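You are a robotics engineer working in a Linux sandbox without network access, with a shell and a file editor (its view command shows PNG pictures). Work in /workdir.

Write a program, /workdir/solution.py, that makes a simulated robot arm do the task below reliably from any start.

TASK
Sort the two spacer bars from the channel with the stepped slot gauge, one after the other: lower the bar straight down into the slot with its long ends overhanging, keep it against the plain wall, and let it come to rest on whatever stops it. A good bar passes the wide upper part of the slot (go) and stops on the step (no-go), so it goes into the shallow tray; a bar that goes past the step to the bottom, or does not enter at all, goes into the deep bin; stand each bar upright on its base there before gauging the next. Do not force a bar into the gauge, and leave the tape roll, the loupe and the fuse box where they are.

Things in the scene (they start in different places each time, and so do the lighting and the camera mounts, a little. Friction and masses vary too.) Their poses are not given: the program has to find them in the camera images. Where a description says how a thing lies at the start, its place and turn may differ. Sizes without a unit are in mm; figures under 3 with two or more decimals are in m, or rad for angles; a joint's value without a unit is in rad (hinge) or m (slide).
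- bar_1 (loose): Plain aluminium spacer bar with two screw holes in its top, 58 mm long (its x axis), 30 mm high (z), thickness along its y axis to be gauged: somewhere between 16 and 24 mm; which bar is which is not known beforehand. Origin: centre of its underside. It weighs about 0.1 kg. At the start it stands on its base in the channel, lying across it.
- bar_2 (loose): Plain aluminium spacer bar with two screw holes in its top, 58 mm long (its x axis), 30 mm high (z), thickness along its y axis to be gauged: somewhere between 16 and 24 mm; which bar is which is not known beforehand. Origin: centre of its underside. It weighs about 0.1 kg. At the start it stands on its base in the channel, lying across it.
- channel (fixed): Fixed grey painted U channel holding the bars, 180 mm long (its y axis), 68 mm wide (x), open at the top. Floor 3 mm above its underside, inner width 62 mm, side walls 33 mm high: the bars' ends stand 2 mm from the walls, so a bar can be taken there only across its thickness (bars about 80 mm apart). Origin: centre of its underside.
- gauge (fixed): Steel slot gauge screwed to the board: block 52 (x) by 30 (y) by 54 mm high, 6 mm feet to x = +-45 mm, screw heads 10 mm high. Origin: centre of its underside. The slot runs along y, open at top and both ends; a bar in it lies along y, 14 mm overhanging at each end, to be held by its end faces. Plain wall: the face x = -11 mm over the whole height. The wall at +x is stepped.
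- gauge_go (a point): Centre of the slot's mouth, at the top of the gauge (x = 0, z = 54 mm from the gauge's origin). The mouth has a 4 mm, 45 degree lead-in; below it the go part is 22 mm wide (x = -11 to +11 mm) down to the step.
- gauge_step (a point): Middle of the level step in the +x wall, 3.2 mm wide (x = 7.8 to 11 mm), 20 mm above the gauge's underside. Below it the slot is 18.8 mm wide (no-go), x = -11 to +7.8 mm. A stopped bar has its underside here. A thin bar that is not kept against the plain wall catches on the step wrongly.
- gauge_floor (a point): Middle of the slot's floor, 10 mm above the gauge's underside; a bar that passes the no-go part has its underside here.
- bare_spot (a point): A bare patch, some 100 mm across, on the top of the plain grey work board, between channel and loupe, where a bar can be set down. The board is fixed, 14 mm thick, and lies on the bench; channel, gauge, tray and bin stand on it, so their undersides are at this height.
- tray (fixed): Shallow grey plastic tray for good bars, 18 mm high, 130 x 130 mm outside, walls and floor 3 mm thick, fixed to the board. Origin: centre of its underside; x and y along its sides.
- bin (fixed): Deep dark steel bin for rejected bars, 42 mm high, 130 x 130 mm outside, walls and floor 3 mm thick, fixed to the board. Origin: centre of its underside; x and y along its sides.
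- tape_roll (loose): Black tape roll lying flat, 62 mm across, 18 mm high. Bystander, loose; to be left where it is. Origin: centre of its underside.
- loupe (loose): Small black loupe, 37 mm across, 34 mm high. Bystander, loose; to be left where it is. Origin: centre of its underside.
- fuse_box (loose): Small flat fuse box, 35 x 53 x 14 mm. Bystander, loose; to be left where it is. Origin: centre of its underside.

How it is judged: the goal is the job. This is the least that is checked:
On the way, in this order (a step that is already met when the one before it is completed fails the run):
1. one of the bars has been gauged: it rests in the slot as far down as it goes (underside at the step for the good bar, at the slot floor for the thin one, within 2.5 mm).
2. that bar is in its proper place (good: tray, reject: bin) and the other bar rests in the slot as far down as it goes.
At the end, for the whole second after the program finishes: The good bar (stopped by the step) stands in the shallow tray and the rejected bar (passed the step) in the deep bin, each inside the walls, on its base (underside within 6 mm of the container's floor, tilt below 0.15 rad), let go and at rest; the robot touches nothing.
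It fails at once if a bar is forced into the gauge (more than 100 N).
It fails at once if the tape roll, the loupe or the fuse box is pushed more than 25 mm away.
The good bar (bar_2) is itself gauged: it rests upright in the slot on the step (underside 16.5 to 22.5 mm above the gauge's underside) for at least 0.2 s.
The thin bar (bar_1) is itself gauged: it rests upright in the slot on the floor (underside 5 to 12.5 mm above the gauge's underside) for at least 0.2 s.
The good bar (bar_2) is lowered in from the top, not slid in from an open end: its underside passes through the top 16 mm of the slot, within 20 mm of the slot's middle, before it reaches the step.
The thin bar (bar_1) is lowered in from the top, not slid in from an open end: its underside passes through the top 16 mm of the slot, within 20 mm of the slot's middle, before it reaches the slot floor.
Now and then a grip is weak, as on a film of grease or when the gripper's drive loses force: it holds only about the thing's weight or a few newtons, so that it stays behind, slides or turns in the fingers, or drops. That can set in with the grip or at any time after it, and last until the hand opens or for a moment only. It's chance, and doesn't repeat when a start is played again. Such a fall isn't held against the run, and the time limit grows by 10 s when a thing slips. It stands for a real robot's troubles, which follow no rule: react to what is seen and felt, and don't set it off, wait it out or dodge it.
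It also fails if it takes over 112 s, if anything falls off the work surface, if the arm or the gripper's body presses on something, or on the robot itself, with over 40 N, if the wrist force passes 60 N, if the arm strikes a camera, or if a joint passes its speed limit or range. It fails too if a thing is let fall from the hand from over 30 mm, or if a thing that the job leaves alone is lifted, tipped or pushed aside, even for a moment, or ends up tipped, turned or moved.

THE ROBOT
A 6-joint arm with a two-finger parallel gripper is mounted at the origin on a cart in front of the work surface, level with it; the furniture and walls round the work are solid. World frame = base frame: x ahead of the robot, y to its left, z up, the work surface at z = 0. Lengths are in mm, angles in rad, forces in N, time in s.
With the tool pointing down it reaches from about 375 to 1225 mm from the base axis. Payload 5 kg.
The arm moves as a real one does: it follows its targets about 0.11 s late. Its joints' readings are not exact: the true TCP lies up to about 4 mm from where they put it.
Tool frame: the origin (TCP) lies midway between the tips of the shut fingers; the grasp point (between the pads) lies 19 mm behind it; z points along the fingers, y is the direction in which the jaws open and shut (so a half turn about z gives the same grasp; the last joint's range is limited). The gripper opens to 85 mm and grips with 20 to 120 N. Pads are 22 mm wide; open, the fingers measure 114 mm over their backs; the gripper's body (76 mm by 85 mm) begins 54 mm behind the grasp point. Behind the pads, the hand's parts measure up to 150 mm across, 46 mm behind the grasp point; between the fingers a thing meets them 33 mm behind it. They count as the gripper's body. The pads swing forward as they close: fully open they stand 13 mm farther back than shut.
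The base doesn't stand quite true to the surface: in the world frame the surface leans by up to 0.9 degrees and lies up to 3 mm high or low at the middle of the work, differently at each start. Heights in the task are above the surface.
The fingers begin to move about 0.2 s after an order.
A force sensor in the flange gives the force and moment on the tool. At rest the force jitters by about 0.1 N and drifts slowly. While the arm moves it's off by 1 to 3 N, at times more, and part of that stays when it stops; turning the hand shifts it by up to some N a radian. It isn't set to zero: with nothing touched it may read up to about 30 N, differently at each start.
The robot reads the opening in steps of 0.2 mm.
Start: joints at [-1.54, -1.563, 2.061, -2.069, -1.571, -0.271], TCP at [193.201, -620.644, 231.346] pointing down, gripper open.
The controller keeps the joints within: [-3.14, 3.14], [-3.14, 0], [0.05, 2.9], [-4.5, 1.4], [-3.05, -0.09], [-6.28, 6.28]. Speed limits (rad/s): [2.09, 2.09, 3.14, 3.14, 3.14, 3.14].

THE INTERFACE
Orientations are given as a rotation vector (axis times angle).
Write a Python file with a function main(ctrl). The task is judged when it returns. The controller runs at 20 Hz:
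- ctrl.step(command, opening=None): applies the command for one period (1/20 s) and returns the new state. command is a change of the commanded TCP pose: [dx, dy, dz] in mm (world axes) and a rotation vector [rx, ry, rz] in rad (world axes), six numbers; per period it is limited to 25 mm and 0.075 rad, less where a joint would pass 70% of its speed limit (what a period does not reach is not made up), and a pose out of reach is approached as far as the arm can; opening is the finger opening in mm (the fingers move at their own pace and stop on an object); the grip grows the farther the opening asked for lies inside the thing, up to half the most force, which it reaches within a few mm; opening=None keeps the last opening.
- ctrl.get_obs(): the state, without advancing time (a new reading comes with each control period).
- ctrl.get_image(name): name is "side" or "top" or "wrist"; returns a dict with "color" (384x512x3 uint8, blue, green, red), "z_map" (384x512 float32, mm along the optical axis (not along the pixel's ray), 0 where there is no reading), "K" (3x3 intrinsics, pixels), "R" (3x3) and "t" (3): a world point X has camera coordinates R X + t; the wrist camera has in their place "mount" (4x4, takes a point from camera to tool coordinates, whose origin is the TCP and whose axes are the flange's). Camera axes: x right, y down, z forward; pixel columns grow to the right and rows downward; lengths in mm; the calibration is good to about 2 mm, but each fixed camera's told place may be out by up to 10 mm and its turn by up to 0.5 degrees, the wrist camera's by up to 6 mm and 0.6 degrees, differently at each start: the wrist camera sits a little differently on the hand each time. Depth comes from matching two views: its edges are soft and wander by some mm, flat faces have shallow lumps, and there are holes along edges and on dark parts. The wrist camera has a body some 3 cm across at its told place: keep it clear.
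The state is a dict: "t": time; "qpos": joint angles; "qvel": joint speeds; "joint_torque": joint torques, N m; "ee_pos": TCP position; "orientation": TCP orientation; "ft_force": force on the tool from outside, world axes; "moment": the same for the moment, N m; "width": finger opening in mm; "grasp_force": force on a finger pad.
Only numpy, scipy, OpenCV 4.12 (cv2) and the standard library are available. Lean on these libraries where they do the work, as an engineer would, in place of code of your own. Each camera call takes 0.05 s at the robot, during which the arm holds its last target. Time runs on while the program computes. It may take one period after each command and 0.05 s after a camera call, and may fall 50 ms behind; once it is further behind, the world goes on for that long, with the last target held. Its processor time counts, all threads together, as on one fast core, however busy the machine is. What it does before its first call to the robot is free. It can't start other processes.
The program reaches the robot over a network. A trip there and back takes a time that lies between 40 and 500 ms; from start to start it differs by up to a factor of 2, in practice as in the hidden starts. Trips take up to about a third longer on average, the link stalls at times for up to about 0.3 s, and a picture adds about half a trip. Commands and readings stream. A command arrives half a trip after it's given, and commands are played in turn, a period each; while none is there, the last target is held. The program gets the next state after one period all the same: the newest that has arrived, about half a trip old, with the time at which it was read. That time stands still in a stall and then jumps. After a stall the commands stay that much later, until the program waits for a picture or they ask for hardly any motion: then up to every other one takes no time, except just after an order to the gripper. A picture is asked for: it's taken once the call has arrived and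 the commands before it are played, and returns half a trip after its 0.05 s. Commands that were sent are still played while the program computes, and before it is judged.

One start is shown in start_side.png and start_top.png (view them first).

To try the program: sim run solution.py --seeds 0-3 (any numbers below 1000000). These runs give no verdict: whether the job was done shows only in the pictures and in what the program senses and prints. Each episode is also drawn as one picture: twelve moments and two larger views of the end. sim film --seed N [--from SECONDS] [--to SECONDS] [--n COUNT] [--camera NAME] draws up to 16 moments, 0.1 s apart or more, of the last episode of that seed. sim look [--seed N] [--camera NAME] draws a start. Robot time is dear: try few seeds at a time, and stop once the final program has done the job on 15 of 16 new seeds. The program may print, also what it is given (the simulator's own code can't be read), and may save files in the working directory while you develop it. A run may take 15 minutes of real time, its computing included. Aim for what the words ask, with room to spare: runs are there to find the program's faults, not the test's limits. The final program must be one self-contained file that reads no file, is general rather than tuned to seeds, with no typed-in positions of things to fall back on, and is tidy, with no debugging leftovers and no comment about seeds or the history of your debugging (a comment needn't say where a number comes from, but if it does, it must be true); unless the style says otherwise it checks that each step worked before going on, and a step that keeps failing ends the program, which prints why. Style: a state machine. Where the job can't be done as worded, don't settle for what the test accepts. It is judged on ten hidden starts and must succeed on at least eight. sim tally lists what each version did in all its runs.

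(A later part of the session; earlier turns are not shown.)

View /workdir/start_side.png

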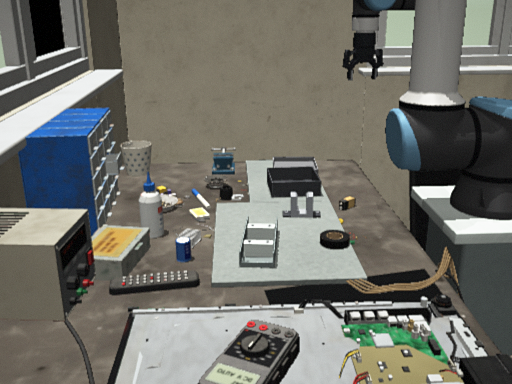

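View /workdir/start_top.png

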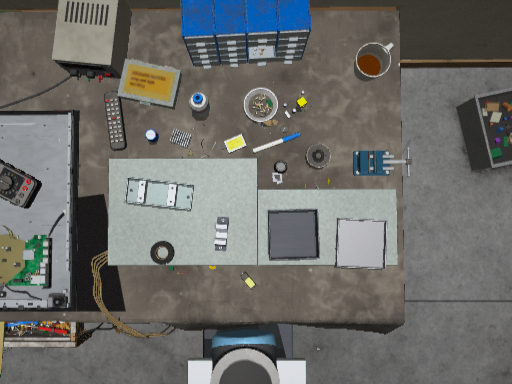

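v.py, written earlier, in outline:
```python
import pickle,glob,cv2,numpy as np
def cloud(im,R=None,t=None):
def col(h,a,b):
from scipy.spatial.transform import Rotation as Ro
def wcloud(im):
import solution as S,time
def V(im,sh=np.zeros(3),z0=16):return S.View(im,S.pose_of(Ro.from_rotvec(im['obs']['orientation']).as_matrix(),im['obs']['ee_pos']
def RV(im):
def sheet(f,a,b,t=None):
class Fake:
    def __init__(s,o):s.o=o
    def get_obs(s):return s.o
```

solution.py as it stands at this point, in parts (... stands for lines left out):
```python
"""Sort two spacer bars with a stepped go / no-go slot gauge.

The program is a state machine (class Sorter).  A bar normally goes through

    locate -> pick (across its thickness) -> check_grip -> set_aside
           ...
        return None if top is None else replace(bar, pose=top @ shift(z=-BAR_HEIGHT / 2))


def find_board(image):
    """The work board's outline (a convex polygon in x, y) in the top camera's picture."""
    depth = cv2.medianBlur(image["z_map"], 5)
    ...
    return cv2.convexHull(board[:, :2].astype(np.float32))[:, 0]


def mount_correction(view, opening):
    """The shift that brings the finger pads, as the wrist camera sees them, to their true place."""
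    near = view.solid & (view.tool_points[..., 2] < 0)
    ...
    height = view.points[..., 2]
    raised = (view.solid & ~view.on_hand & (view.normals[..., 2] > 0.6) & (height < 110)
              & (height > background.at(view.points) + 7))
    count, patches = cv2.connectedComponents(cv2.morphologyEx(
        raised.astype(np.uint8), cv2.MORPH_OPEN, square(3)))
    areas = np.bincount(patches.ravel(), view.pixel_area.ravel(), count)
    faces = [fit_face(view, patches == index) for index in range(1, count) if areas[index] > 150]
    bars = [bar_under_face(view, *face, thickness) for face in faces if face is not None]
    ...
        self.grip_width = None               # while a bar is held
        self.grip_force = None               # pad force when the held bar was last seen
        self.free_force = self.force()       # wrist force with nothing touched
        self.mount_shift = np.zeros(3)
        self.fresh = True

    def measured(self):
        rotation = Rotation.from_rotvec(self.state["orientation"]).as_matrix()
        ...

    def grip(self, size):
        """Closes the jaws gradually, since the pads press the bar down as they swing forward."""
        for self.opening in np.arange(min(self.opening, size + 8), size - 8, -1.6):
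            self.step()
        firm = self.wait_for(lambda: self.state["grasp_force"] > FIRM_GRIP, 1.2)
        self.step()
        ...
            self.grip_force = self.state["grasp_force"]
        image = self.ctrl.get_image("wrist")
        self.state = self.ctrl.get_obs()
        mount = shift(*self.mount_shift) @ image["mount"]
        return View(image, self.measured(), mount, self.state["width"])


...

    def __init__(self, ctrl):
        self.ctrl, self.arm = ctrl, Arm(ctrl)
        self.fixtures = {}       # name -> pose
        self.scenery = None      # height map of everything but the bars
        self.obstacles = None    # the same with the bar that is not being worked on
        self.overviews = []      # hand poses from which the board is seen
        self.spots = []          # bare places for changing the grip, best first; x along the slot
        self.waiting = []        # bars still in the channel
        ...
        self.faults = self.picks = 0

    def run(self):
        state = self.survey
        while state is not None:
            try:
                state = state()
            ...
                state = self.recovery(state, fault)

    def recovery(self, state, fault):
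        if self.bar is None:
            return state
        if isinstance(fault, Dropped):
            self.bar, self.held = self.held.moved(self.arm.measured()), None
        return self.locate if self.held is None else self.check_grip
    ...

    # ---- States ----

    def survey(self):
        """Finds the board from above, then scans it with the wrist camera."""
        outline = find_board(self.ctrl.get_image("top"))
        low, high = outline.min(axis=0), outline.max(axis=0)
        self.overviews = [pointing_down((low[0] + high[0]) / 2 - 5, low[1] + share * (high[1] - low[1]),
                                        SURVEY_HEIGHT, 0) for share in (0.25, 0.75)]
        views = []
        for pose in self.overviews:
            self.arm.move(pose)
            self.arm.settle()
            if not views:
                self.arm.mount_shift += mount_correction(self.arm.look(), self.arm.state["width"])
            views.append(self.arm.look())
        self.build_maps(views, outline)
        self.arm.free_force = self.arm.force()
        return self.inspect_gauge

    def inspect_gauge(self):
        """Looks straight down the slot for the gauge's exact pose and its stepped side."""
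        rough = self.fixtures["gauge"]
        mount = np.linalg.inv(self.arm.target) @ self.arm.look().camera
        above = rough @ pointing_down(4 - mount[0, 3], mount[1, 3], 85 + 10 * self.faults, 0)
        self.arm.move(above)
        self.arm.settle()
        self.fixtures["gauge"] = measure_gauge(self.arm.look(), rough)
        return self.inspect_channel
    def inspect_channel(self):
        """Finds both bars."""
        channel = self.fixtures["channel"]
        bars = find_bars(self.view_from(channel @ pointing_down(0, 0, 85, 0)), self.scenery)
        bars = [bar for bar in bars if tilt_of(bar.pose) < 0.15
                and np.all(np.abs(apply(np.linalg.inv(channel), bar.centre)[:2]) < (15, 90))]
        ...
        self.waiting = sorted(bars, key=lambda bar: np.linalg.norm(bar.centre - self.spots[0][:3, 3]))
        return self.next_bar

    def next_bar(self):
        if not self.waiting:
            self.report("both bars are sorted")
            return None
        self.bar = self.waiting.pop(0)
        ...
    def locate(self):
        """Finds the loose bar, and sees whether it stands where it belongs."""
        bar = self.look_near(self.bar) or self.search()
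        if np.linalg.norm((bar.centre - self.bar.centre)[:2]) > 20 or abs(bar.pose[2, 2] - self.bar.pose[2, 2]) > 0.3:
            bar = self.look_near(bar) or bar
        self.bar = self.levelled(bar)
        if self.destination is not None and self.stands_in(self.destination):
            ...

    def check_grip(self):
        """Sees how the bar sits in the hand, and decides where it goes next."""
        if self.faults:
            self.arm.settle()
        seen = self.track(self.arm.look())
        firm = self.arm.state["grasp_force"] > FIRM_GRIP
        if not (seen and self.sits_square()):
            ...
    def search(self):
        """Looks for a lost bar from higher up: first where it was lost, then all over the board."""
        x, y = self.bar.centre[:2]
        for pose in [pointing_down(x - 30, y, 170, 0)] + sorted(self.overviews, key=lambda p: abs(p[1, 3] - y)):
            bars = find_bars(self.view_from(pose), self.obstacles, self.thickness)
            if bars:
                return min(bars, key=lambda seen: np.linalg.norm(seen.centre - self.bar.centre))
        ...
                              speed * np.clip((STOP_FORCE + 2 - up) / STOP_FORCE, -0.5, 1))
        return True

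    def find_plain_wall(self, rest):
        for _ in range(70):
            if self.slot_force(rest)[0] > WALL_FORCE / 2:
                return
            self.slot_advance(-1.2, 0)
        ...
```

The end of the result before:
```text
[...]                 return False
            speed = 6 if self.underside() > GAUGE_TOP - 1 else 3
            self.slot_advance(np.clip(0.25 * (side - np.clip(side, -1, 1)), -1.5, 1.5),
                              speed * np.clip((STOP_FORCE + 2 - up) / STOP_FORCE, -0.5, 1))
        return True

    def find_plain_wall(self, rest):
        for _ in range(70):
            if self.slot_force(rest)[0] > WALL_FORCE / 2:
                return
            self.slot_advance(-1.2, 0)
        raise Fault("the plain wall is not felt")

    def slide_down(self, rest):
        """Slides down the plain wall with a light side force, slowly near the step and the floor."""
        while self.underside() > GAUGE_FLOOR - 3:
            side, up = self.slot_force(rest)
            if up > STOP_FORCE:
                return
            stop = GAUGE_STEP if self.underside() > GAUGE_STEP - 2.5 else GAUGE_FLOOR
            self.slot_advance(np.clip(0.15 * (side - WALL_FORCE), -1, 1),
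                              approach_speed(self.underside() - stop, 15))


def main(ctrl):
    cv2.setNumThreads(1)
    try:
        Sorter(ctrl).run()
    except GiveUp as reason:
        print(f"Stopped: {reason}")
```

```bash
cd /workdir; cat > t4.py <<'E'
from v import *
O=[]
for f in sorted(glob.glob('data/r_*')):
  d=pickle.load(open(f,'rb'));im=d['ims'][0]
  depth=cv2.medianBlur(im['z_map'],5);P=(S.camera_points(depth,im['K'])-im['t'])@im['R']
  level=(depth>0)&(abs(P[...,2]-10)<20);g=cv2.medianBlur(cv2.cvtColor(im['color'],6),5);th,_=cv2.threshold(g[level],0,255,8)
  B=level&(abs(P[...,0]-540)<100)&(abs(P[...,1]-200)<140);Bn=level&(abs(P[...,0]-780)<50)&(abs(P[...,1])<350)
  ol=S.find_board(im);print(f,th,np.median(g[B]),np.median(g[Bn]),np.median(P[B][:,2]).round(),np.median(P[Bn][:,2]).round(),ol.min(0).round(),ol.max(0).round())
  if f[7:] in('162512.pkl','164345.pkl','162351.pkl','146044.pkl'):
    O.append(np.hstack([im['color'],cv2.cvtColor((level&(g>th)).astype('u1')*255,8),col(cv2.GaussianBlur(P[...,2].clip(-20,60),(0,0),2),-15,45)]))
cv2.imwrite('m.png',np.vstack(O))
E
python3 t4.py
```

View /workdir/m.png

```text
data/r_146044.pkl 150.0 195.0 117.0 25.0 13.0 [ 404. -402.] [705. 380.]
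data/r_147768.pkl 152.0 207.0 109.0 9.0 4.0 [ 401. -417.] [699. 367.]
data/r_147858.pkl 135.0 185.0 102.0 15.0 4.0 [ 401. -411.] [763. 373.]
data/r_147943.pkl 154.0 216.0 116.0 11.0 -2.0 [ 390. -402.] [690. 380.]
data/r_148042.pkl 152.0 203.0 116.0 23.0 9.0 [ 402. -404.] [695. 371.]
data/r_149539.pkl 132.0 179.0 98.0 20.0 10.0 [ 400. -408.] [697. 374.]
data/r_150039.pkl 155.0 215.0 117.0 19.0 7.0 [ 400. -410.] [697. 371.]
data/r_153921.pkl 154.0 204.0 115.0 12.0 -3.0 [ 398. -404.] [757. 382.]
data/r_154102.pkl 152.0 199.0 117.0 20.0 9.0 [ 410. -401.] [710. 378.]
data/r_157522.pkl 152.0 199.0 117.0 20.0 9.0 [ 410. -401.] [710. 378.]
data/r_159939.pkl 149.0 196.0 107.0 5.0 -6.0 [ 387. -409.] [685. 376.]
data/r_162254.pkl 150.0 203.0 112.0 14.0 8.0 [ 401. -399.] [698. 384.]
data/r_162303.pkl 157.0 205.0 120.0 22.0 7.0 [ 400. -401.] [695. 380.]
data/r_162351.pkl 152.0 203.0 112.0 17.0 6.0 [ 406. -402.] [706. 382.]
data/r_162512.pkl 156.0 205.0 119.0 18.0 9.0 [ 401. -398.] [754. 382.]
data/r_164192.pkl 155.0 215.0 115.0 16.0 7.0 [ 395. -414.] [752. 368.]
data/r_164303.pkl 134.0 181.0 99.0 16.0 3.0 [ 388. -401.] [687. 382.]
data/r_164345.pkl 142.0 177.0 113.0 -2.0 -7.0 [ 409. -398.] [765. 387.]
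data/r_164564.pkl 141.0 180.0 108.0 11.0 0.0 [ 407. -395.] [703. 386.]
```

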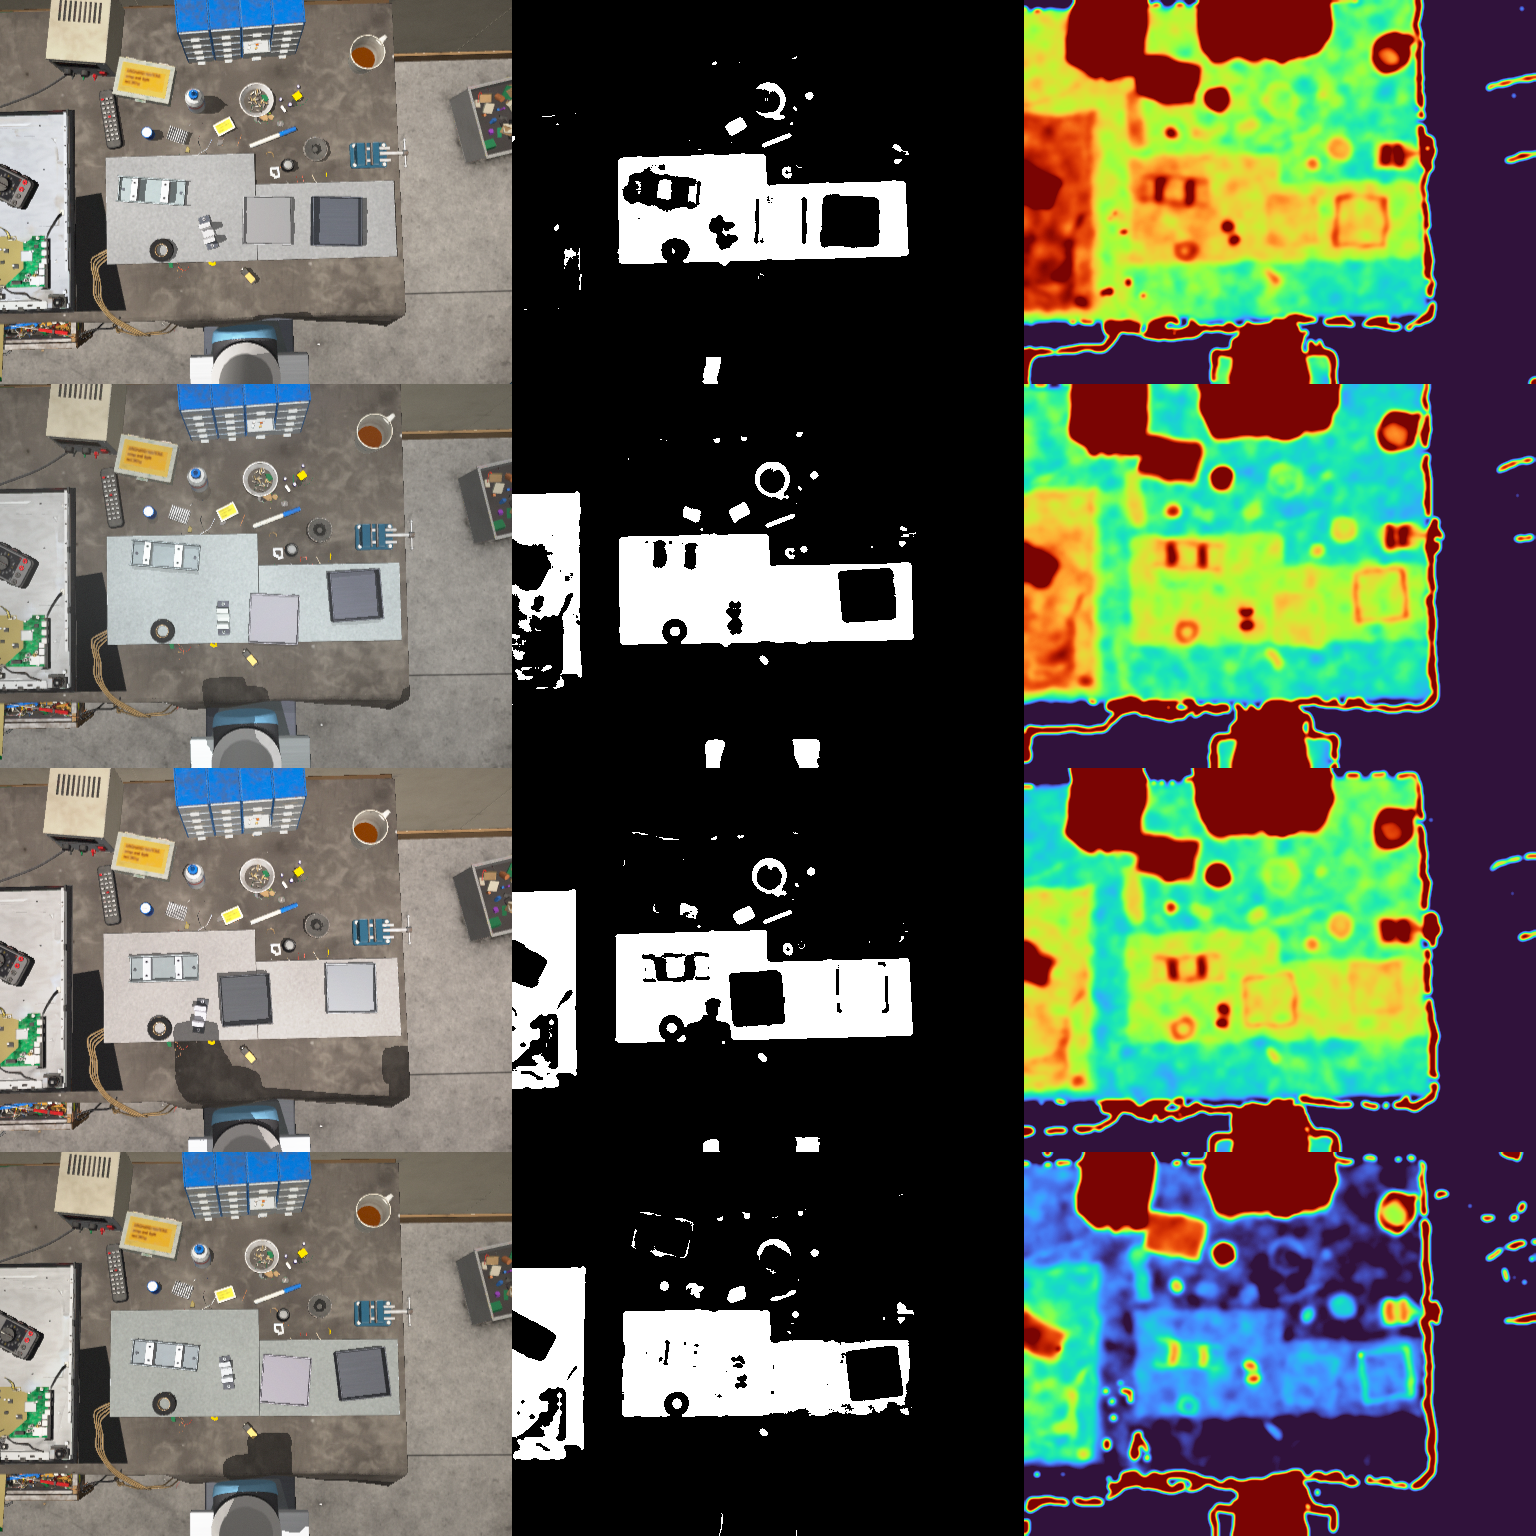

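```bash
cd /workdir; python3 - <<'E'
s=open('solution.py').read()
def rep(a,b):
    global s
    assert s.count(a)==1,(s.count(a),a)
    s=s.replace(a,b)
def between(a,b,new):
    global s
    i=s.index(a);j=s.index(b,i);s=s[:i]+new+s[j:]
between("def find_board","def mount_correction",'''def opened(mask, size):
    return cv2.morphologyEx(mask.astype(np.uint8), cv2.MORPH_OPEN, square(size)) > 0


def find_board(image):
    """The work board's outline (a convex polygon in x, y) in the top camera's picture."""
    depth = cv2.medianBlur(image["z_map"], 5)
    points = (camera_points(depth, image["K"]) - image["t"]) @ image["R"]
    level = (depth > 0) & (np.abs(points[..., 2] - BOARD_THICKNESS) < 40)
    grey = cv2.medianBlur(cv2.cvtColor(image["color"], cv2.COLOR_BGR2GRAY), 5)
    threshold, _ = cv2.threshold(grey[level], 0, 255, cv2.THRESH_OTSU)
    bright = opened(level & (grey > threshold), 5)

    def largest_part(mask):
        _, parts = cv2.connectedComponents(mask.astype(np.uint8))
        areas = np.bincount(parts[bright], minlength=1)
        if areas.max() < 5000:
            raise Fault("the top camera does not show the board")
        return points[(parts == areas.argmax()) & bright]

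    # The bin and shadows may cut the bright area in two: join it over what is as high as the board.
    plane, _ = fit_ground(thinned(largest_part(bright), 4000))
    height = np.where(depth > 0, points[..., 2] - points[..., :2] @ plane[:2] - plane[2], 0)
    raised = opened(level & (cv2.blur(height, (7, 7)) > -5), 35)
    board = largest_part(bright | (cv2.dilate(raised.astype(np.uint8), square(5)) > 0))
    return cv2.convexHull(board[:, :2].astype(np.float32))[:, 0]


''')
rep('''    count, patches = cv2.connectedComponents(cv2.morphologyEx(
        raised.astype(np.uint8), cv2.MORPH_OPEN, square(3)))
''','''    count, patches = cv2.connectedComponents(opened(raised, 3).astype(np.uint8))
''')
rep("        state = self.survey\n","        state = self.find_work_area\n")
rep("        self.fixtures = {} ","        self.outline = None      # of the board\n        self.fixtures = {} ")
between("    def survey(self):","        views = []",'''    def find_work_area(self):
        self.outline = find_board(self.ctrl.get_image("top"))
        return self.survey

    def survey(self):
        """Scans the board with the wrist camera, from a little higher at each new try."""
        (near, right), (far, left) = self.outline.min(axis=0), self.outline.max(axis=0)
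        self.overviews = [pointing_down((near + far) / 2 - 5, right + share * (left - right),
                                        SURVEY_HEIGHT + 15 * self.faults, 0) for share in (0.25, 0.75)]
''')
rep("self.build_maps(views, outline)","self.build_maps(views, self.outline)")
rep('''        rough = self.fixtures["gauge"]
        mount = np.linalg.inv(self.arm.target) @ self.arm.look().camera
        above = rough @ pointing_down(4 - mount[0, 3], mount[1, 3], 85 + 10 * self.faults, 0)
        self.arm.move(above)
        self.arm.settle()
        self.fixtures["gauge"] = measure_gauge(self.arm.look(), rough)
''','''        rough = self.fixtures["gauge"]
        camera_x, camera_y = self.arm.mount[:2, 3]
        view = self.view_from(rough @ pointing_down(4 - camera_x, camera_y, 85 + 10 * self.faults, 0))
        self.fixtures["gauge"] = measure_gauge(view, rough)
''')
rep("channel @ pointing_down(0, 0, 85, 0)), self.scenery)","channel @ pointing_down(0, 0, 85 + 10 * self.faults, 0)),\n                         self.scenery)")
rep('''        self.mount_shift = np.zeros(3)
        self.fresh = True
''','''        self.mount_shift = np.zeros(3)       # correction to the wrist camera's told place
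        self.mount = None                    # the corrected camera pose in the tool frame
        self.fresh = True                    # whether the last step brought a new reading
''')
rep('''        mount = shift(*self.mount_shift) @ image["mount"]
        return View(image, self.measured(), mount,''','''        self.mount = shift(*self.mount_shift) @ image["mount"]
        return View(image, self.measured(), self.mount,''')
rep('''        for self.opening in np.arange(min(self.opening, size + 8), size - 8, -1.6):
''','''        for opening in np.arange(size + 8, size - 8, -1.6):
            self.opening = opening
''')
rep('''        if np.linalg.norm((bar.centre - self.bar.centre)[:2]) > 20 or abs(bar.pose[2, 2] - self.bar.pose[2, 2]) > 0.3:
''','''        moved = np.linalg.norm((bar.centre - self.bar.centre)[:2]) > 20
        tipped = abs(bar.pose[2, 2] - self.bar.pose[2, 2]) > 0.3
        if moved or tipped:
''')
rep('''        for pose in [pointing_down(x - 30, y, 170, 0)] + sorted(self.overviews, key=lambda p: abs(p[1, 3] - y)):
''','''        overviews = sorted(self.overviews, key=lambda pose: abs(pose[1, 3] - y))
        for pose in [pointing_down(x - 30, y, 170, 0)] + overviews:
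''')
rep('''        if self.faults:
            self.arm.settle()
        seen =''','''        self.arm.settle()
        seen =''')
rep('''        if self.bar is None:
            return state
''','''        """The state that follows a fault: before the first bar, the same one again."""
        if self.bar is None:
            return state
''')
rep('''    def next_bar(self):
''','''    def next_bar(self):
        """Turns to the next bar in the channel, if there is one."""
''')
rep('''    def find_work_area(self):
''','''    def find_work_area(self):
        """Finds the board with the top camera."""
''')
rep('''    def find_plain_wall(self, rest):
''','''    def find_plain_wall(self, rest):
        """Creeps sideways until the bar touches the plain wall."""
''')
rep("The program is a state machine (class Sorter).  A bar normally goes through","The program is a state machine (class Sorter).  After find_work_area, survey, inspect_gauge and\ninspect_channel, each bar normally goes through")
open('solution.py','w').write(s)
E
cat > t4.py <<'E'
from v import *
for f in sorted(glob.glob('data/r_*')):
  d=pickle.load(open(f,'rb'));im=d['ims'][0];t=time.time();ol=S.find_board(im);t=time.time()-t
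  P=cloud(im);im['color']=im['color'].copy();m=abs(P[...,1]-d['fix']['bin'][1,3])<30;im['color'][m]//=2;o2=S.find_board(im)
  print(ol.min(0).round(),ol.max(0).round(),'cut:',o2.min(0).round(),o2.max(0).round(),round(t,2))
E
python3 t4.py; awk 'length>110' solution.py; sed -n '1,/^# =* Motion/p' solution.py
```

```text
[ 404. -402.] [704. 378.] cut: [ 404. -402.] [705. 380.] 0.02
[ 401. -417.] [699. 367.] cut: [ 398. -417.] [699. 367.] 0.02
[ 398. -412.] [697. 373.] cut: [ 398. -412.] [697. 373.] 0.02
[ 390. -402.] [690. 380.] cut: [ 390. -402.] [692. 380.] 0.02
[ 402. -404.] [695. 371.] cut: [ 402. -404.] [695. 371.] 0.02
[ 400. -408.] [699. 374.] cut: [ 400. -408.] [699. 374.] 0.02
[ 400. -411.] [697. 371.] cut: [ 400. -411.] [697. 371.] 0.02
[ 398. -404.] [698. 382.] cut: [ 398. -404.] [698. 382.] 0.02
[ 410. -401.] [710. 378.] cut: [ 410. -401.] [710. 378.] 0.01
[ 410. -401.] [710. 378.] cut: [ 410. -401.] [710. 378.] 0.02
[ 387. -409.] [685. 377.] cut: [ 384. -409.] [685. 377.] 0.02
[ 401. -399.] [698. 384.] cut: [ 401. -399.] [698. 384.] 0.01
[ 400. -401.] [695. 380.] cut: [ 400. -401.] [695. 380.] 0.02
[ 406. -402.] [706. 382.] cut: [ 406. -402.] [706. 382.] 0.01
[ 401. -398.] [692. 382.] cut: [ 401. -398.] [691. 382.] 0.02
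[ 395. -414.] [691. 368.] cut: [ 395. -415.] [691. 368.] 0.02
[ 388. -401.] [687. 382.] cut: [ 388. -401.] [689. 382.] 0.01
[ 402. -401.] [702. 388.] cut: [ 402. -401.] [702. 388.] 0.02
[ 407. -395.] [703. 386.] cut: [ 405. -395.] [704. 388.] 0.02
"""Sort two spacer bars with a stepped go / no-go slot gauge.

The program is a state machine (class Sorter).  After find_work_area, survey, inspect_gauge and
inspect_channel, each bar normally goes through

    locate -> pick (across its thickness) -> check_grip -> set_aside
           -> locate -> pick (by its ends) -> check_grip -> gauge -> read
           -> pick -> check_grip -> place -> locate (checks the result) -> next_bar

A slip leads back to `check_grip` and a drop to `locate`; both plan afresh from what the wrist
camera sees.

Units are mm, rad, N and s.  Poses are 4x4 matrices.  From the survey on they are in the board
frame (z = 0 on the board's top).  A bar's pose has its origin at the bar's centre.
"""
from dataclasses import dataclass, replace
from itertools import product

import cv2
import numpy as np
from scipy.optimize import least_squares
from scipy.spatial.transform import Rotation

# ---- The things.  Shapes are lists of boxes (x0, x1, y0, y1, height). ----
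BOARD_THICKNESS = 14.0
BAR_LENGTH, BAR_HEIGHT = 58.0, 30.0
HOLE_OFFSET, HOLE_RADIUS = 18.0, 2.6          # screw holes in a bar's top
GAUGE_TOP, LEAD_IN_END, GAUGE_STEP, GAUGE_FLOOR = 54.0, 50.0, 20.0, 10.0
GO_WIDTH, NO_GO_WIDTH = 22.0, 18.8
SCREW_OFFSET, SCREW_TOP, SOCKET_RADIUS = 37.0, 10.0, 1.8   # screws in the gauge's feet
CONTAINER_FLOOR = 3.0


def container_shape(height):
    return [(-65, 65, -65, 65, CONTAINER_FLOOR), (-65, -62, -65, 65, height),
            (62, 65, -65, 65, height), (-65, 65, -65, -62, height), (-65, 65, 62, 65, height)]


SHAPES = {
    "gauge": [(-45, 45, -15, 15, 10), (-26, -11, -15, 15, 54), (11, 26, -15, 15, 54)],
    "bin": container_shape(42),
    "channel": [(-34, 34, -90, 90, 3), (-34, -31, -90, 90, 33), (31, 34, -90, 90, 33)],
    "tray": container_shape(18),
}
# Height above which each fixture's outline is matched, and the turn that maps it onto itself.
OUTLINES = {"gauge": (46, np.pi), "bin": (26, np.pi / 2), "channel": (20, np.pi),
            "tray": (7, np.pi / 2)}

# ---- The hand. ----
FULL_OPEN = 85.0
PAD_WIDTH, PAD_LENGTH = 22.0, 37.5
PAD_SQUEEZE = 1.3        # a gripped thing is this much thicker than the opening reads
JAW_ROOM = 14.0          # the jaws open this much wider than the bar
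FIRM_GRIP = 25.0         # least pad force of a sound grip
SLIP_FORCE = 3.5         # the pad force changes by more than this when the bar slides
MAX_LEAN = np.radians(52)

# ---- Motion and touch. ----
PERIOD = 0.05
TRAVEL_SPEED, TURN_SPEED = 420.0, 1.3
CREEP_SPEED = 2.5        # wherever contact is expected
TRAVEL_HEIGHT = 67.0     # of the lowest point of hand and bar: clears the gauge
SURVEY_HEIGHT = 280.0
HOVER_GAP = 16.0         # a bar is looked at this far above the surface it is put on
TOUCH_FORCE, WALL_FORCE, STOP_FORCE, BUMP_FORCE = 4.0, 3.0, 5.0, 28.0
MAX_FAULTS = 8           # per bar
MAX_PICKS = 12           # per bar


class Fault(Exception):
    """A step did not work, and may be tried again."""


class Dropped(Fault):
    """The bar is no longer between the fingers."""


class GiveUp(Exception):
    """The job cannot go on."""


# ======================================== Geometry ========================================

def pose_of(rotation=np.eye(3), position=(0, 0, 0)):
    pose = np.eye(4)
    pose[:3, :3], pose[:3, 3] = rotation, position
    return pose


def shift(x=0.0, y=0.0, z=0.0):
    return pose_of(position=(x, y, z))


def turn(axis, angle):
    return pose_of(Rotation.from_euler(axis, angle).as_matrix())


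def apply(pose, points):
    return np.asarray(points) @ pose[:3, :3].T + pose[:3, 3]


def unit(vector):
    return vector / np.linalg.norm(vector)


def axes_from(z_axis, x_hint):
    """The rotation with the given z axis whose x axis is nearest to the hint."""
    z_axis = unit(z_axis)
    y_axis = unit(np.cross(z_axis, x_hint))
    return np.column_stack([np.cross(y_axis, z_axis), y_axis, z_axis])


def rotation_between(start, goal):
    return Rotation.from_matrix(goal[:3, :3] @ start[:3, :3].T).as_rotvec()


def angle_between(start, goal):
    return np.linalg.norm(rotation_between(start, goal))


def yaw_of(pose):
    return np.arctan2(pose[1, 0], pose[0, 0])


def tilt_of(pose):
    return np.arccos(np.clip(pose[2, 2], -1, 1))


def lean_of(hand):
    return np.pi - tilt_of(hand)


def wrapped(angle, period):
    return (angle + period / 2) % period - period / 2


def pointing_down(x, y, z, yaw):
    return shift(x, y, z) @ turn("z", yaw) @ turn("x", np.pi)


def attitude_of(hand):
    """The hand's turn away from pointing down at yaw 0.  Moves blend it, so the wrist never winds up."""
    return rotation_between(turn("x", np.pi), hand)


def hand_at(position, attitude):
    return pose_of(Rotation.from_rotvec(attitude).as_matrix(), position) @ turn("x", np.pi)


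def box_distance(points, half_size):
    """Signed distance from the surface of a box centred on the origin."""
    excess = np.abs(points) - half_size
    return np.linalg.norm(np.maximum(excess, 0), axis=-1) + np.minimum(excess.max(axis=-1), 0)


def thinned(points, count):
    return points[::max(1, len(points) // count)]


def fit_ground(points):
    """Plane z = a x + b y + c through the bulk of the points, and the points that lie on it."""
    design = np.column_stack([points[:, :2], np.ones(len(points))])
    plane = np.array([0, 0, np.median(points[:, 2])])
    for limit in (8, 5, 3, 2, 1.5, 1.2, 1.2):
        near = np.abs(points[:, 2] - design @ plane) < limit
        plane = np.linalg.lstsq(design[near], points[near, 2], rcond=None)[0]
    return plane, points[near]


@dataclass
class Bar:
    pose: np.ndarray
    thickness: float

    @property
    def size(self):
        return np.array([BAR_LENGTH, self.thickness, BAR_HEIGHT])

    @property
    def centre(self):
        return self.pose[:3, 3]

    def corners(self):
        return apply(self.pose, np.array(list(product((-0.5, 0.5), repeat=3))) * self.size)

    def moved(self, transform):
        return replace(self, pose=transform @ self.pose)


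def tip_setback(opening):
    """How far the finger tips stand behind the TCP."""
    return np.interp(opening, [0, 25, 45, 58, 72, 85], [0, 0.3, 2, 4.5, 8, 13])


def hand_outline(opening):
    """Points, in the tool frame, on the parts of the hand that could meet something."""
    def block(xs, ys, zs):
        return np.array(list(product(xs, ys, zs)), float)

    half, tip = opening / 2, -tip_setback(opening)
    finger = np.vstack([
        block(np.linspace(-11, 11, 5), half + np.array([0, 4, 8]), tip - np.arange(0, 31, 10)),
        block((-14, 0, 14), half + np.array([0, 7, 15]), (tip - 38,)),
        block((-20, 0, 20), np.linspace(0, half + 33, 8), (-58,))])
    body = block(np.linspace(-43, 43, 9), np.linspace(-43, 43, 9), (-73, -95, -120, -150, -190))
    wrist = block(np.linspace(-60, 60, 5), np.linspace(-60, 60, 5), (-230, -280))
    camera = block((55, 75, 98), (-8, 15, 38), (-120, -142, -165))
    return np.vstack([finger, finger * [1, -1, 1], body, wrist, camera])


class HeightMap:
    """Heights over the board on a square grid; rows run along x, columns along y."""
    CELL = 2.0

    def __init__(self, origin, heights):
        self.origin, self.heights = origin, heights

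    def copy(self):
        return HeightMap(self.origin, self.heights.copy())

    def cells(self, points):
        index = np.rint((points[..., :2] - self.origin) / self.CELL).astype(int)
        return (np.clip(index[..., 0], 0, self.heights.shape[0] - 1),
                np.clip(index[..., 1], 0, self.heights.shape[1] - 1))

    def at(self, points):
        return self.heights[self.cells(points)]

    def positions(self):
        return np.stack(np.indices(self.heights.shape), axis=-1) * self.CELL + self.origin

    def add_points(self, points):
        np.fmax.at(self.heights, self.cells(points), points[:, 2].astype(np.float32))

    def render(self, shape, pose, margin):
        """The heights of a shape, grown by the margin, on this grid; -inf beside it."""
        x, y = np.moveaxis((self.positions() - pose[:2, 3]) @ turn("z", yaw_of(pose))[:2, :2], -1, 0)
        image = np.full(self.heights.shape, -np.inf, np.float32)
        for x0, x1, y0, y1, height in shape:
            inside = (x >= x0 - margin) & (x <= x1 + margin) & (y >= y0 - margin) & (y <= y1 + margin)
            image[inside] = np.maximum(image[inside], height)
        return image

    def add_shape(self, shape, pose, margin):
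        self.heights = np.maximum(self.heights, self.render(shape, pose, margin))

    def add_bar(self, bar):
        x, y, _ = bar.size / 2
        self.add_shape([(-x, x, -y, y, bar.corners()[:, 2].max())], bar.pose, 4)

    def clears(self, points):
        return bool(np.all(points[:, 2] > self.at(points)))


def distance_from(cells):
    """For each cell of a height map, how far it is from the nearest marked cell."""
    return cv2.distanceTransform((~cells).astype(np.uint8), cv2.DIST_L2, 5) * HeightMap.CELL


# ======================================= Perception =======================================

def camera_points(depth, intrinsics):
    rows, columns = np.indices(depth.shape, dtype=np.float32)
    return np.dstack([(columns - float(intrinsics[0, 2])) / float(intrinsics[0, 0]) * depth,
                      (rows - float(intrinsics[1, 2])) / float(intrinsics[1, 1]) * depth, depth])


def square(size):
    return np.ones((size, size), np.uint8)


class View:
    """A wrist picture with its points and surface normals."""

    def __init__(self, image, hand, mount, opening):
        self.intrinsics, self.hand, self.camera = image["K"], hand, hand @ mount
        self.log_grey = np.log(cv2.cvtColor(image["color"], cv2.COLOR_BGR2GRAY).astype(np.float32) + 8)
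        depth = cv2.medianBlur(image["z_map"], 3)
        local = camera_points(depth, self.intrinsics)
        smooth = cv2.GaussianBlur(local, (0, 0), 1.6)
        normals = np.cross(cv2.Sobel(smooth, -1, 0, 1), cv2.Sobel(smooth, -1, 1, 0))
        normals /= np.sqrt(np.einsum("ijk,ijk->ij", normals, normals))[..., None] + 1e-9
        self.pixel_area = (depth / self.intrinsics[0, 0]) ** 2
        self.points = cv2.transform(local, self.camera[:3])
        self.normals = cv2.transform(normals, self.camera[:3, :3])
        self.tool_points = cv2.transform(local, mount[:3])
        x, y, z = np.moveaxis(self.tool_points, -1, 0)
        self.on_hand = (z < -50) | ((z < 3) & (np.abs(x) < 22) & (np.abs(y) > opening / 2 - 3)
                                    & (np.abs(y) < opening / 2 + 35))
        self.valid = depth > 0
        # Soft depth edges show as surfaces that run along the line of sight.
        facing = -np.einsum("ijk,ijk->ij", normals, local) > 0.25 * depth
        self.solid = facing & (cv2.erode(self.valid.astype(np.uint8), square(5)) > 0)

    def level_points(self):
        """Points on surfaces that face up."""
        return self.points[self.solid & ~self.on_hand & (self.normals[..., 2] > 0.93)]

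    def dark_disc(self, plane, x, radius, reach):
        """The centre of a dark disc within reach of (x, 0) on a plane's face, or None."""
        scale = 0.25
        half = int((reach + 2 * radius) / scale)
        to_camera = np.linalg.inv(self.camera) @ plane @ shift(x - half * scale, -half * scale)
        homography = self.intrinsics @ (to_camera[:3, [0, 1, 3]] * [scale, scale, 1])
        patch = cv2.warpPerspective(self.log_grey, homography, (2 * half + 1,) * 2,
                                    flags=cv2.INTER_LINEAR | cv2.WARP_INVERSE_MAP,
                                    borderMode=cv2.BORDER_REPLICATE)
        span = int(1.7 * radius / scale)
        distance = np.hypot(*(np.indices((2 * span + 1,) * 2) - span)) * scale
        disc, ring = distance <= radius, (distance > radius) & (distance <= 1.7 * radius)
        kernel = (ring / ring.sum() - disc / disc.sum()).astype(np.float32)
        response = cv2.matchTemplate(patch, kernel, cv2.TM_CCORR)
        if response.max() < 0.3:
            return None
        peak = cv2.moments(np.maximum(response - 0.8 * response.max(), 0))
        offset = (np.array([peak["m10"], peak["m01"]]) / peak["m00"] + span - half) * scale
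        return apply(plane, [x + offset[0], offset[1], 0])

    def align_to_discs(self, plane, offset, radius, reach):
        """The plane's pose centred on, and turned to, two dark discs at x = +-offset, or None."""
        discs = [self.dark_disc(plane, x, radius, reach) for x in (-offset, offset)]
        if discs[0] is None or discs[1] is None:
            return None
        span = discs[1] - discs[0]
        if abs(np.linalg.norm(span) - 2 * offset) > 2.5:
            return None
        return pose_of(axes_from(plane[:3, 2], span), (discs[0] + discs[1]) / 2)

    def align_to_holes(self, bar):
        """The bar centred on the screw holes in its top, or None if they are not seen there."""
        top = self.align_to_discs(bar.pose @ shift(z=BAR_HEIGHT / 2), HOLE_OFFSET, HOLE_RADIUS, 5)
        return None if top is None else replace(bar, pose=top @ shift(z=-BAR_HEIGHT / 2))


def opened(mask, size):
    return cv2.morphologyEx(mask.astype(np.uint8), cv2.MORPH_OPEN, square(size)) > 0


def find_board(image):
    """The work board's outline (a convex polygon in x, y) in the top camera's picture."""
    depth = cv2.medianBlur(image["z_map"], 5)
    points = (camera_points(depth, image["K"]) - image["t"]) @ image["R"]
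    level = (depth > 0) & (np.abs(points[..., 2] - BOARD_THICKNESS) < 40)
    grey = cv2.medianBlur(cv2.cvtColor(image["color"], cv2.COLOR_BGR2GRAY), 5)
    threshold, _ = cv2.threshold(grey[level], 0, 255, cv2.THRESH_OTSU)
    bright = opened(level & (grey > threshold), 5)

    def largest_part(mask):
        _, parts = cv2.connectedComponents(mask.astype(np.uint8))
        areas = np.bincount(parts[bright], minlength=1)
        if areas.max() < 5000:
            raise Fault("the top camera does not show the board")
        return points[(parts == areas.argmax()) & bright]

    # The bin and shadows may cut the bright area in two: join it over what is as high as the board.
    plane, _ = fit_ground(thinned(largest_part(bright), 4000))
    height = np.where(depth > 0, points[..., 2] - points[..., :2] @ plane[:2] - plane[2], 0)
    raised = opened(level & (cv2.blur(height, (7, 7)) > -5), 35)
    board = largest_part(bright | (cv2.dilate(raised.astype(np.uint8), square(5)) > 0))
    return cv2.convexHull(board[:, :2].astype(np.float32))[:, 0]


def mount_correction(view, opening):
    """The shift that brings the finger pads, as the wrist camera sees them, to their true place."""
    near = view.solid & (view.tool_points[..., 2] < 0)
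    x, y, z = view.tool_points[near].T
    normals = view.normals[near] @ view.hand[:3, :3]
    pad_back = -tip_setback(opening) - PAD_LENGTH

    def misplacement(values, face, true_value):
        face = face & (np.abs(values - true_value) < 9)
        if face.sum() < 15:
            raise Fault("the wrist camera does not show the finger pads")
        return true_value - np.median(values[face])

    along_pad = np.abs(z - pad_back - PAD_LENGTH / 2) < 10
    dy = misplacement(y, along_pad & (normals[:, 1] > 0.85), -opening / 2)
    in_pad = np.abs(np.abs(y + dy) - opening / 2 - 3) < 3
    dx = misplacement(x, along_pad & in_pad & (normals[:, 0] > 0.85), PAD_WIDTH / 2)
    dz = misplacement(z, in_pad & (np.abs(x + dx) < PAD_WIDTH / 2) & (normals[:, 2] < -0.8), pad_back)
    return np.array([dx, dy, dz])


def match_fixture(scan, name, region):
    """The pose in the region at which a fixture's outline best matches the scanned heights."""
    level, period = OUTLINES[name]
    seen = cv2.GaussianBlur((scan.heights > level).astype(np.float32), (0, 0), 1.5)
    half = int(np.hypot(*np.abs(SHAPES[name]).max(axis=0)[[0, 2]]) / scan.CELL) + 4
    grid = HeightMap(np.full(2, -half * scan.CELL), np.zeros((2 * half + 1,) * 2))
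    column, row, width, height = cv2.boundingRect(region.astype(np.uint8))
    seen = np.pad(seen, half)[row:row + height + 2 * half, column:column + width + 2 * half]

    def match(yaw):
        outline = (grid.render(SHAPES[name], turn("z", yaw), 0.7) > level).astype(np.float32)
        outline = cv2.GaussianBlur(outline, (0, 0), 1.5)
        kernel = outline - outline.mean()
        _, peak, _, (v, u) = cv2.minMaxLoc(cv2.matchTemplate(seen, kernel, cv2.TM_CCORR))
        norm = np.linalg.norm(kernel)
        return peak / norm, peak / norm ** 2, yaw, row + u, column + v

    yaw = max(map(match, np.arange(-period / 2, period / 2, np.radians(6))))[2]
    _, share_seen, yaw, u, v = max(map(match, yaw + np.radians(np.arange(-3, 4))))
    if share_seen < 0.4:
        raise Fault(f"the {name} is not found")
    return shift(*(scan.origin + scan.CELL * np.array([u, v]))) @ turn("z", wrapped(yaw, period))


def match_gauge_height(view, gauge):
    """The gauge's pose, raised or lowered to where its top is seen."""
    x, y, z = apply(np.linalg.inv(gauge), view.level_points()).T
    top = z[(np.abs(np.abs(x) - 20.5) < 6) & (np.abs(y) < 15) & (np.abs(z - GAUGE_TOP) < 6)]
    if len(top) < 100:
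        raise Fault("the gauge's top is not seen")
    return gauge @ shift(z=np.median(top) - GAUGE_TOP)


def measure_gauge(view, rough):
    """The gauge's exact pose, +x towards the stepped wall, from a view straight down the slot."""
    screws = view.align_to_discs(match_gauge_height(view, rough) @ shift(z=SCREW_TOP),
                                 SCREW_OFFSET, SOCKET_RADIUS, 7)
    if screws is None:
        raise Fault("the gauge's screws are not seen")
    gauge = screws @ shift(z=-SCREW_TOP)
    x, y, z = apply(np.linalg.inv(gauge), view.points[view.valid]).T
    beside_wall = (np.abs(y) < 12) & (np.abs(np.abs(x) - 8.5) < 1.5) & (z < GAUGE_STEP + 5)
    rise = np.mean(z[beside_wall & (x > 0)]) - np.mean(z[beside_wall & (x < 0)])
    if not abs(rise) > 1.5:
        raise Fault("the gauge's step is not seen")
    return gauge if rise > 0 else gauge @ turn("z", np.pi)


def fit_face(view, patch):
    """The pose (x along the longer side) and the size of the flat face that fills most of a patch."""
    points, normals = view.points[patch].astype(float), view.normals[patch]
    trials = thinned(normals, 40)
    normal = trials[np.argmax(np.sum(normals @ trials.T > 0.97, axis=0))]
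    flat = points[normals @ normal > 0.95]
    centre = np.median(flat, axis=0)
    for limit in (4, 1.5):
        near = flat[np.abs((flat - centre) @ normal) < limit]
        if len(near) < 30:
            return None
        centre = near.mean(axis=0)
        normal = np.linalg.eigh(np.cov(near.T))[1][:, 0]
    plane = pose_of(axes_from(normal * np.sign(normal[2]), [1, 0, 0]), centre)
    grown = (cv2.dilate(patch.astype(np.uint8), square(5)) > 0) & view.valid
    local = apply(np.linalg.inv(plane), view.points[grown])
    middle, size, angle = cv2.minAreaRect(local[np.abs(local[:, 2]) < 1.8, :2].astype(np.float32))
    angle = np.radians(angle + (90 if size[0] < size[1] else 0))
    return plane @ shift(*middle) @ turn("z", angle), max(size), min(size)


def find_bars(view, background, thickness=None):
    """The bars that stand out of the background, however they lie."""
    height = view.points[..., 2]
    raised = (view.solid & ~view.on_hand & (view.normals[..., 2] > 0.6) & (height < 110)
              & (height > background.at(view.points) + 7))
    count, patches = cv2.connectedComponents(opened(raised, 3).astype(np.uint8))
    areas = np.bincount(patches.ravel(), view.pixel_area.ravel(), count)
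    faces = [fit_face(view, patches == index) for index in range(1, count) if areas[index] > 150]
    bars = [bar_under_face(view, *face, thickness) for face in faces if face is not None]
    return [bar for bar in bars if bar is not None]


def bar_under_face(view, face, length, width, thickness):
    """The bar that has this face uppermost, or None.  Its holes tell its top from its base."""
    if not (24 < length < 68 and 11 < width < 36):
        return None
    thickness = thickness or float(np.clip(width, 16, 24))
    if length < 38:
        pose = face @ shift(z=-BAR_LENGTH / 2) @ turn("y", np.pi / 2)
    elif width > (thickness + BAR_HEIGHT) / 2:
        pose = face @ shift(z=-thickness / 2) @ turn("x", np.pi / 2)
    else:
        pose = face @ shift(z=-BAR_HEIGHT / 2)
    if pose[:3, 2] @ (view.camera[:3, 3] - pose[:3, 3]) < 0:
        pose = pose @ turn("x", np.pi)
    return view.align_to_holes(Bar(pose, thickness)) or Bar(pose @ turn("x", np.pi), thickness)


def track_held_bar(view, held, opening, background):
    """The held bar in the tool frame after any sliding or turning between the pads, or None."""
    x, y, z = np.moveaxis(view.tool_points, -1, 0)
    between = (view.solid & (np.abs(y) < opening / 2 - 3) & (np.abs(x) < 50) & (z > -48) & (z < 30)
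               & (view.points[..., 2] > background.at(view.points) + 5))
    points = thinned(view.tool_points[between].astype(float), 300)
    if len(points) < 100:
        return None

    def slipped(slip):
        rotation = turn("y", slip[2] / 20)[:3, :3]
        return pose_of(rotation @ held.pose[:3, :3], held.centre + [slip[0], 0, slip[1]])

    def distance(slip):
        return box_distance(apply(np.linalg.inv(slipped(slip)), points), held.size / 2)

    for sink, angle in product((0, 10), (0, 0.5, -0.5, 1.0, -1.0)):
        fit = least_squares(distance, [0, sink, angle * 20], loss="soft_l1", f_scale=0.7, max_nfev=25)
        if np.mean(np.abs(fit.fun) < 1.2) > 0.85:
            return replace(held, pose=slipped(fit.x))
    return None


# ======================================== Planning ========================================

@dataclass
class Grasp:
    hand: np.ndarray     # pose of the TCP
    axis: int            # the bar's axis along the jaws: 0 by its ends, 1 across its thickness
    slant: float         # angle between the fingers and the bar's own vertical


def plan_grasp(bar, obstacles):
    """The free grasp that comes most nearly from the bar's top, by its ends if they are free."""
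    options = []
    for axis, sign, angle in product(range(3), (1, -1), np.radians(np.arange(-180, 180, 22.5))):
        jaws = np.eye(3)[axis] * sign
        fingers = Rotation.from_rotvec(jaws * angle).apply([0, 0, -1] if axis < 2 else [0, -1, 0])
        hand = bar.pose @ pose_of(np.column_stack([np.cross(jaws, fingers), jaws, fingers]))
        if lean_of(hand) < MAX_LEAN:
            slant = np.arccos(np.clip(-fingers[2], -1, 1))
            options.append((slant + 0.5 * axis + 0.02 * np.linalg.norm(attitude_of(hand)),
                            Grasp(hand, axis, slant)))
    for _, grasp in sorted(options, key=lambda option: option[0]):
        size = bar.size[grasp.axis]
        outline = np.vstack([hand_outline(size + JAW_ROOM), hand_outline(size)])
        heights = bar.corners()[:, 2]
        # How far the tips reach past the bar's centre.  A slanted grip stays shallow, so that
        # the pads' corners clear the surface whichever way the bar is then laid down.
        for reach in range(5 if grasp.slant < 0.1 else -4, -9, -2):
            hand = grasp.hand @ shift(z=reach + tip_setback(size))
            lowest = apply(hand, hand_outline(size))[:, 2].min()
            if heights.min() + 3 < lowest < heights.max() - 9 and obstacles.clears(apply(hand, outline)):
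                return replace(grasp, hand=hand)
    return None


def plan_set_aside(held, opening, hand_now, spots, obstacles):
    """The hand pose that rests the held bar on a bare spot, upright or as a step towards upright."""
    rests = [np.eye(4), turn("x", np.pi / 2), turn("x", -np.pi / 2), turn("x", np.pi),
             turn("y", np.pi / 2), turn("y", -np.pi / 2)]
    outline = np.vstack([hand_outline(opening), hand_outline(opening + JAW_ROOM)])
    for rest, spot in product(rests, spots):
        options = []
        for yaw in np.radians(np.arange(-180, 180, 15)):
            bar = replace(held, pose=spot @ turn("z", yaw) @ rest)
            bar = bar.moved(shift(z=-bar.corners()[:, 2].min()))
            hand = bar.pose @ np.linalg.inv(held.pose)
            if lean_of(hand) < MAX_LEAN:
                turning = np.linalg.norm(attitude_of(hand) - attitude_of(hand_now))
                options.append((turning + 2 * abs(wrapped(yaw, np.pi)), hand, bar))
        for _, hand, bar in sorted(options, key=lambda option: option[0]):
            if obstacles.clears(apply(hand, outline) - [0, 0, 2]):
                following = plan_grasp(bar, obstacles)
                if following is not None and following.slant < max(tilt_of(bar.pose) - 0.5, 0.1):
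                    return hand
    raise Fault("there is no room to set the bar down")


# ========================================= Motion =========================================
```

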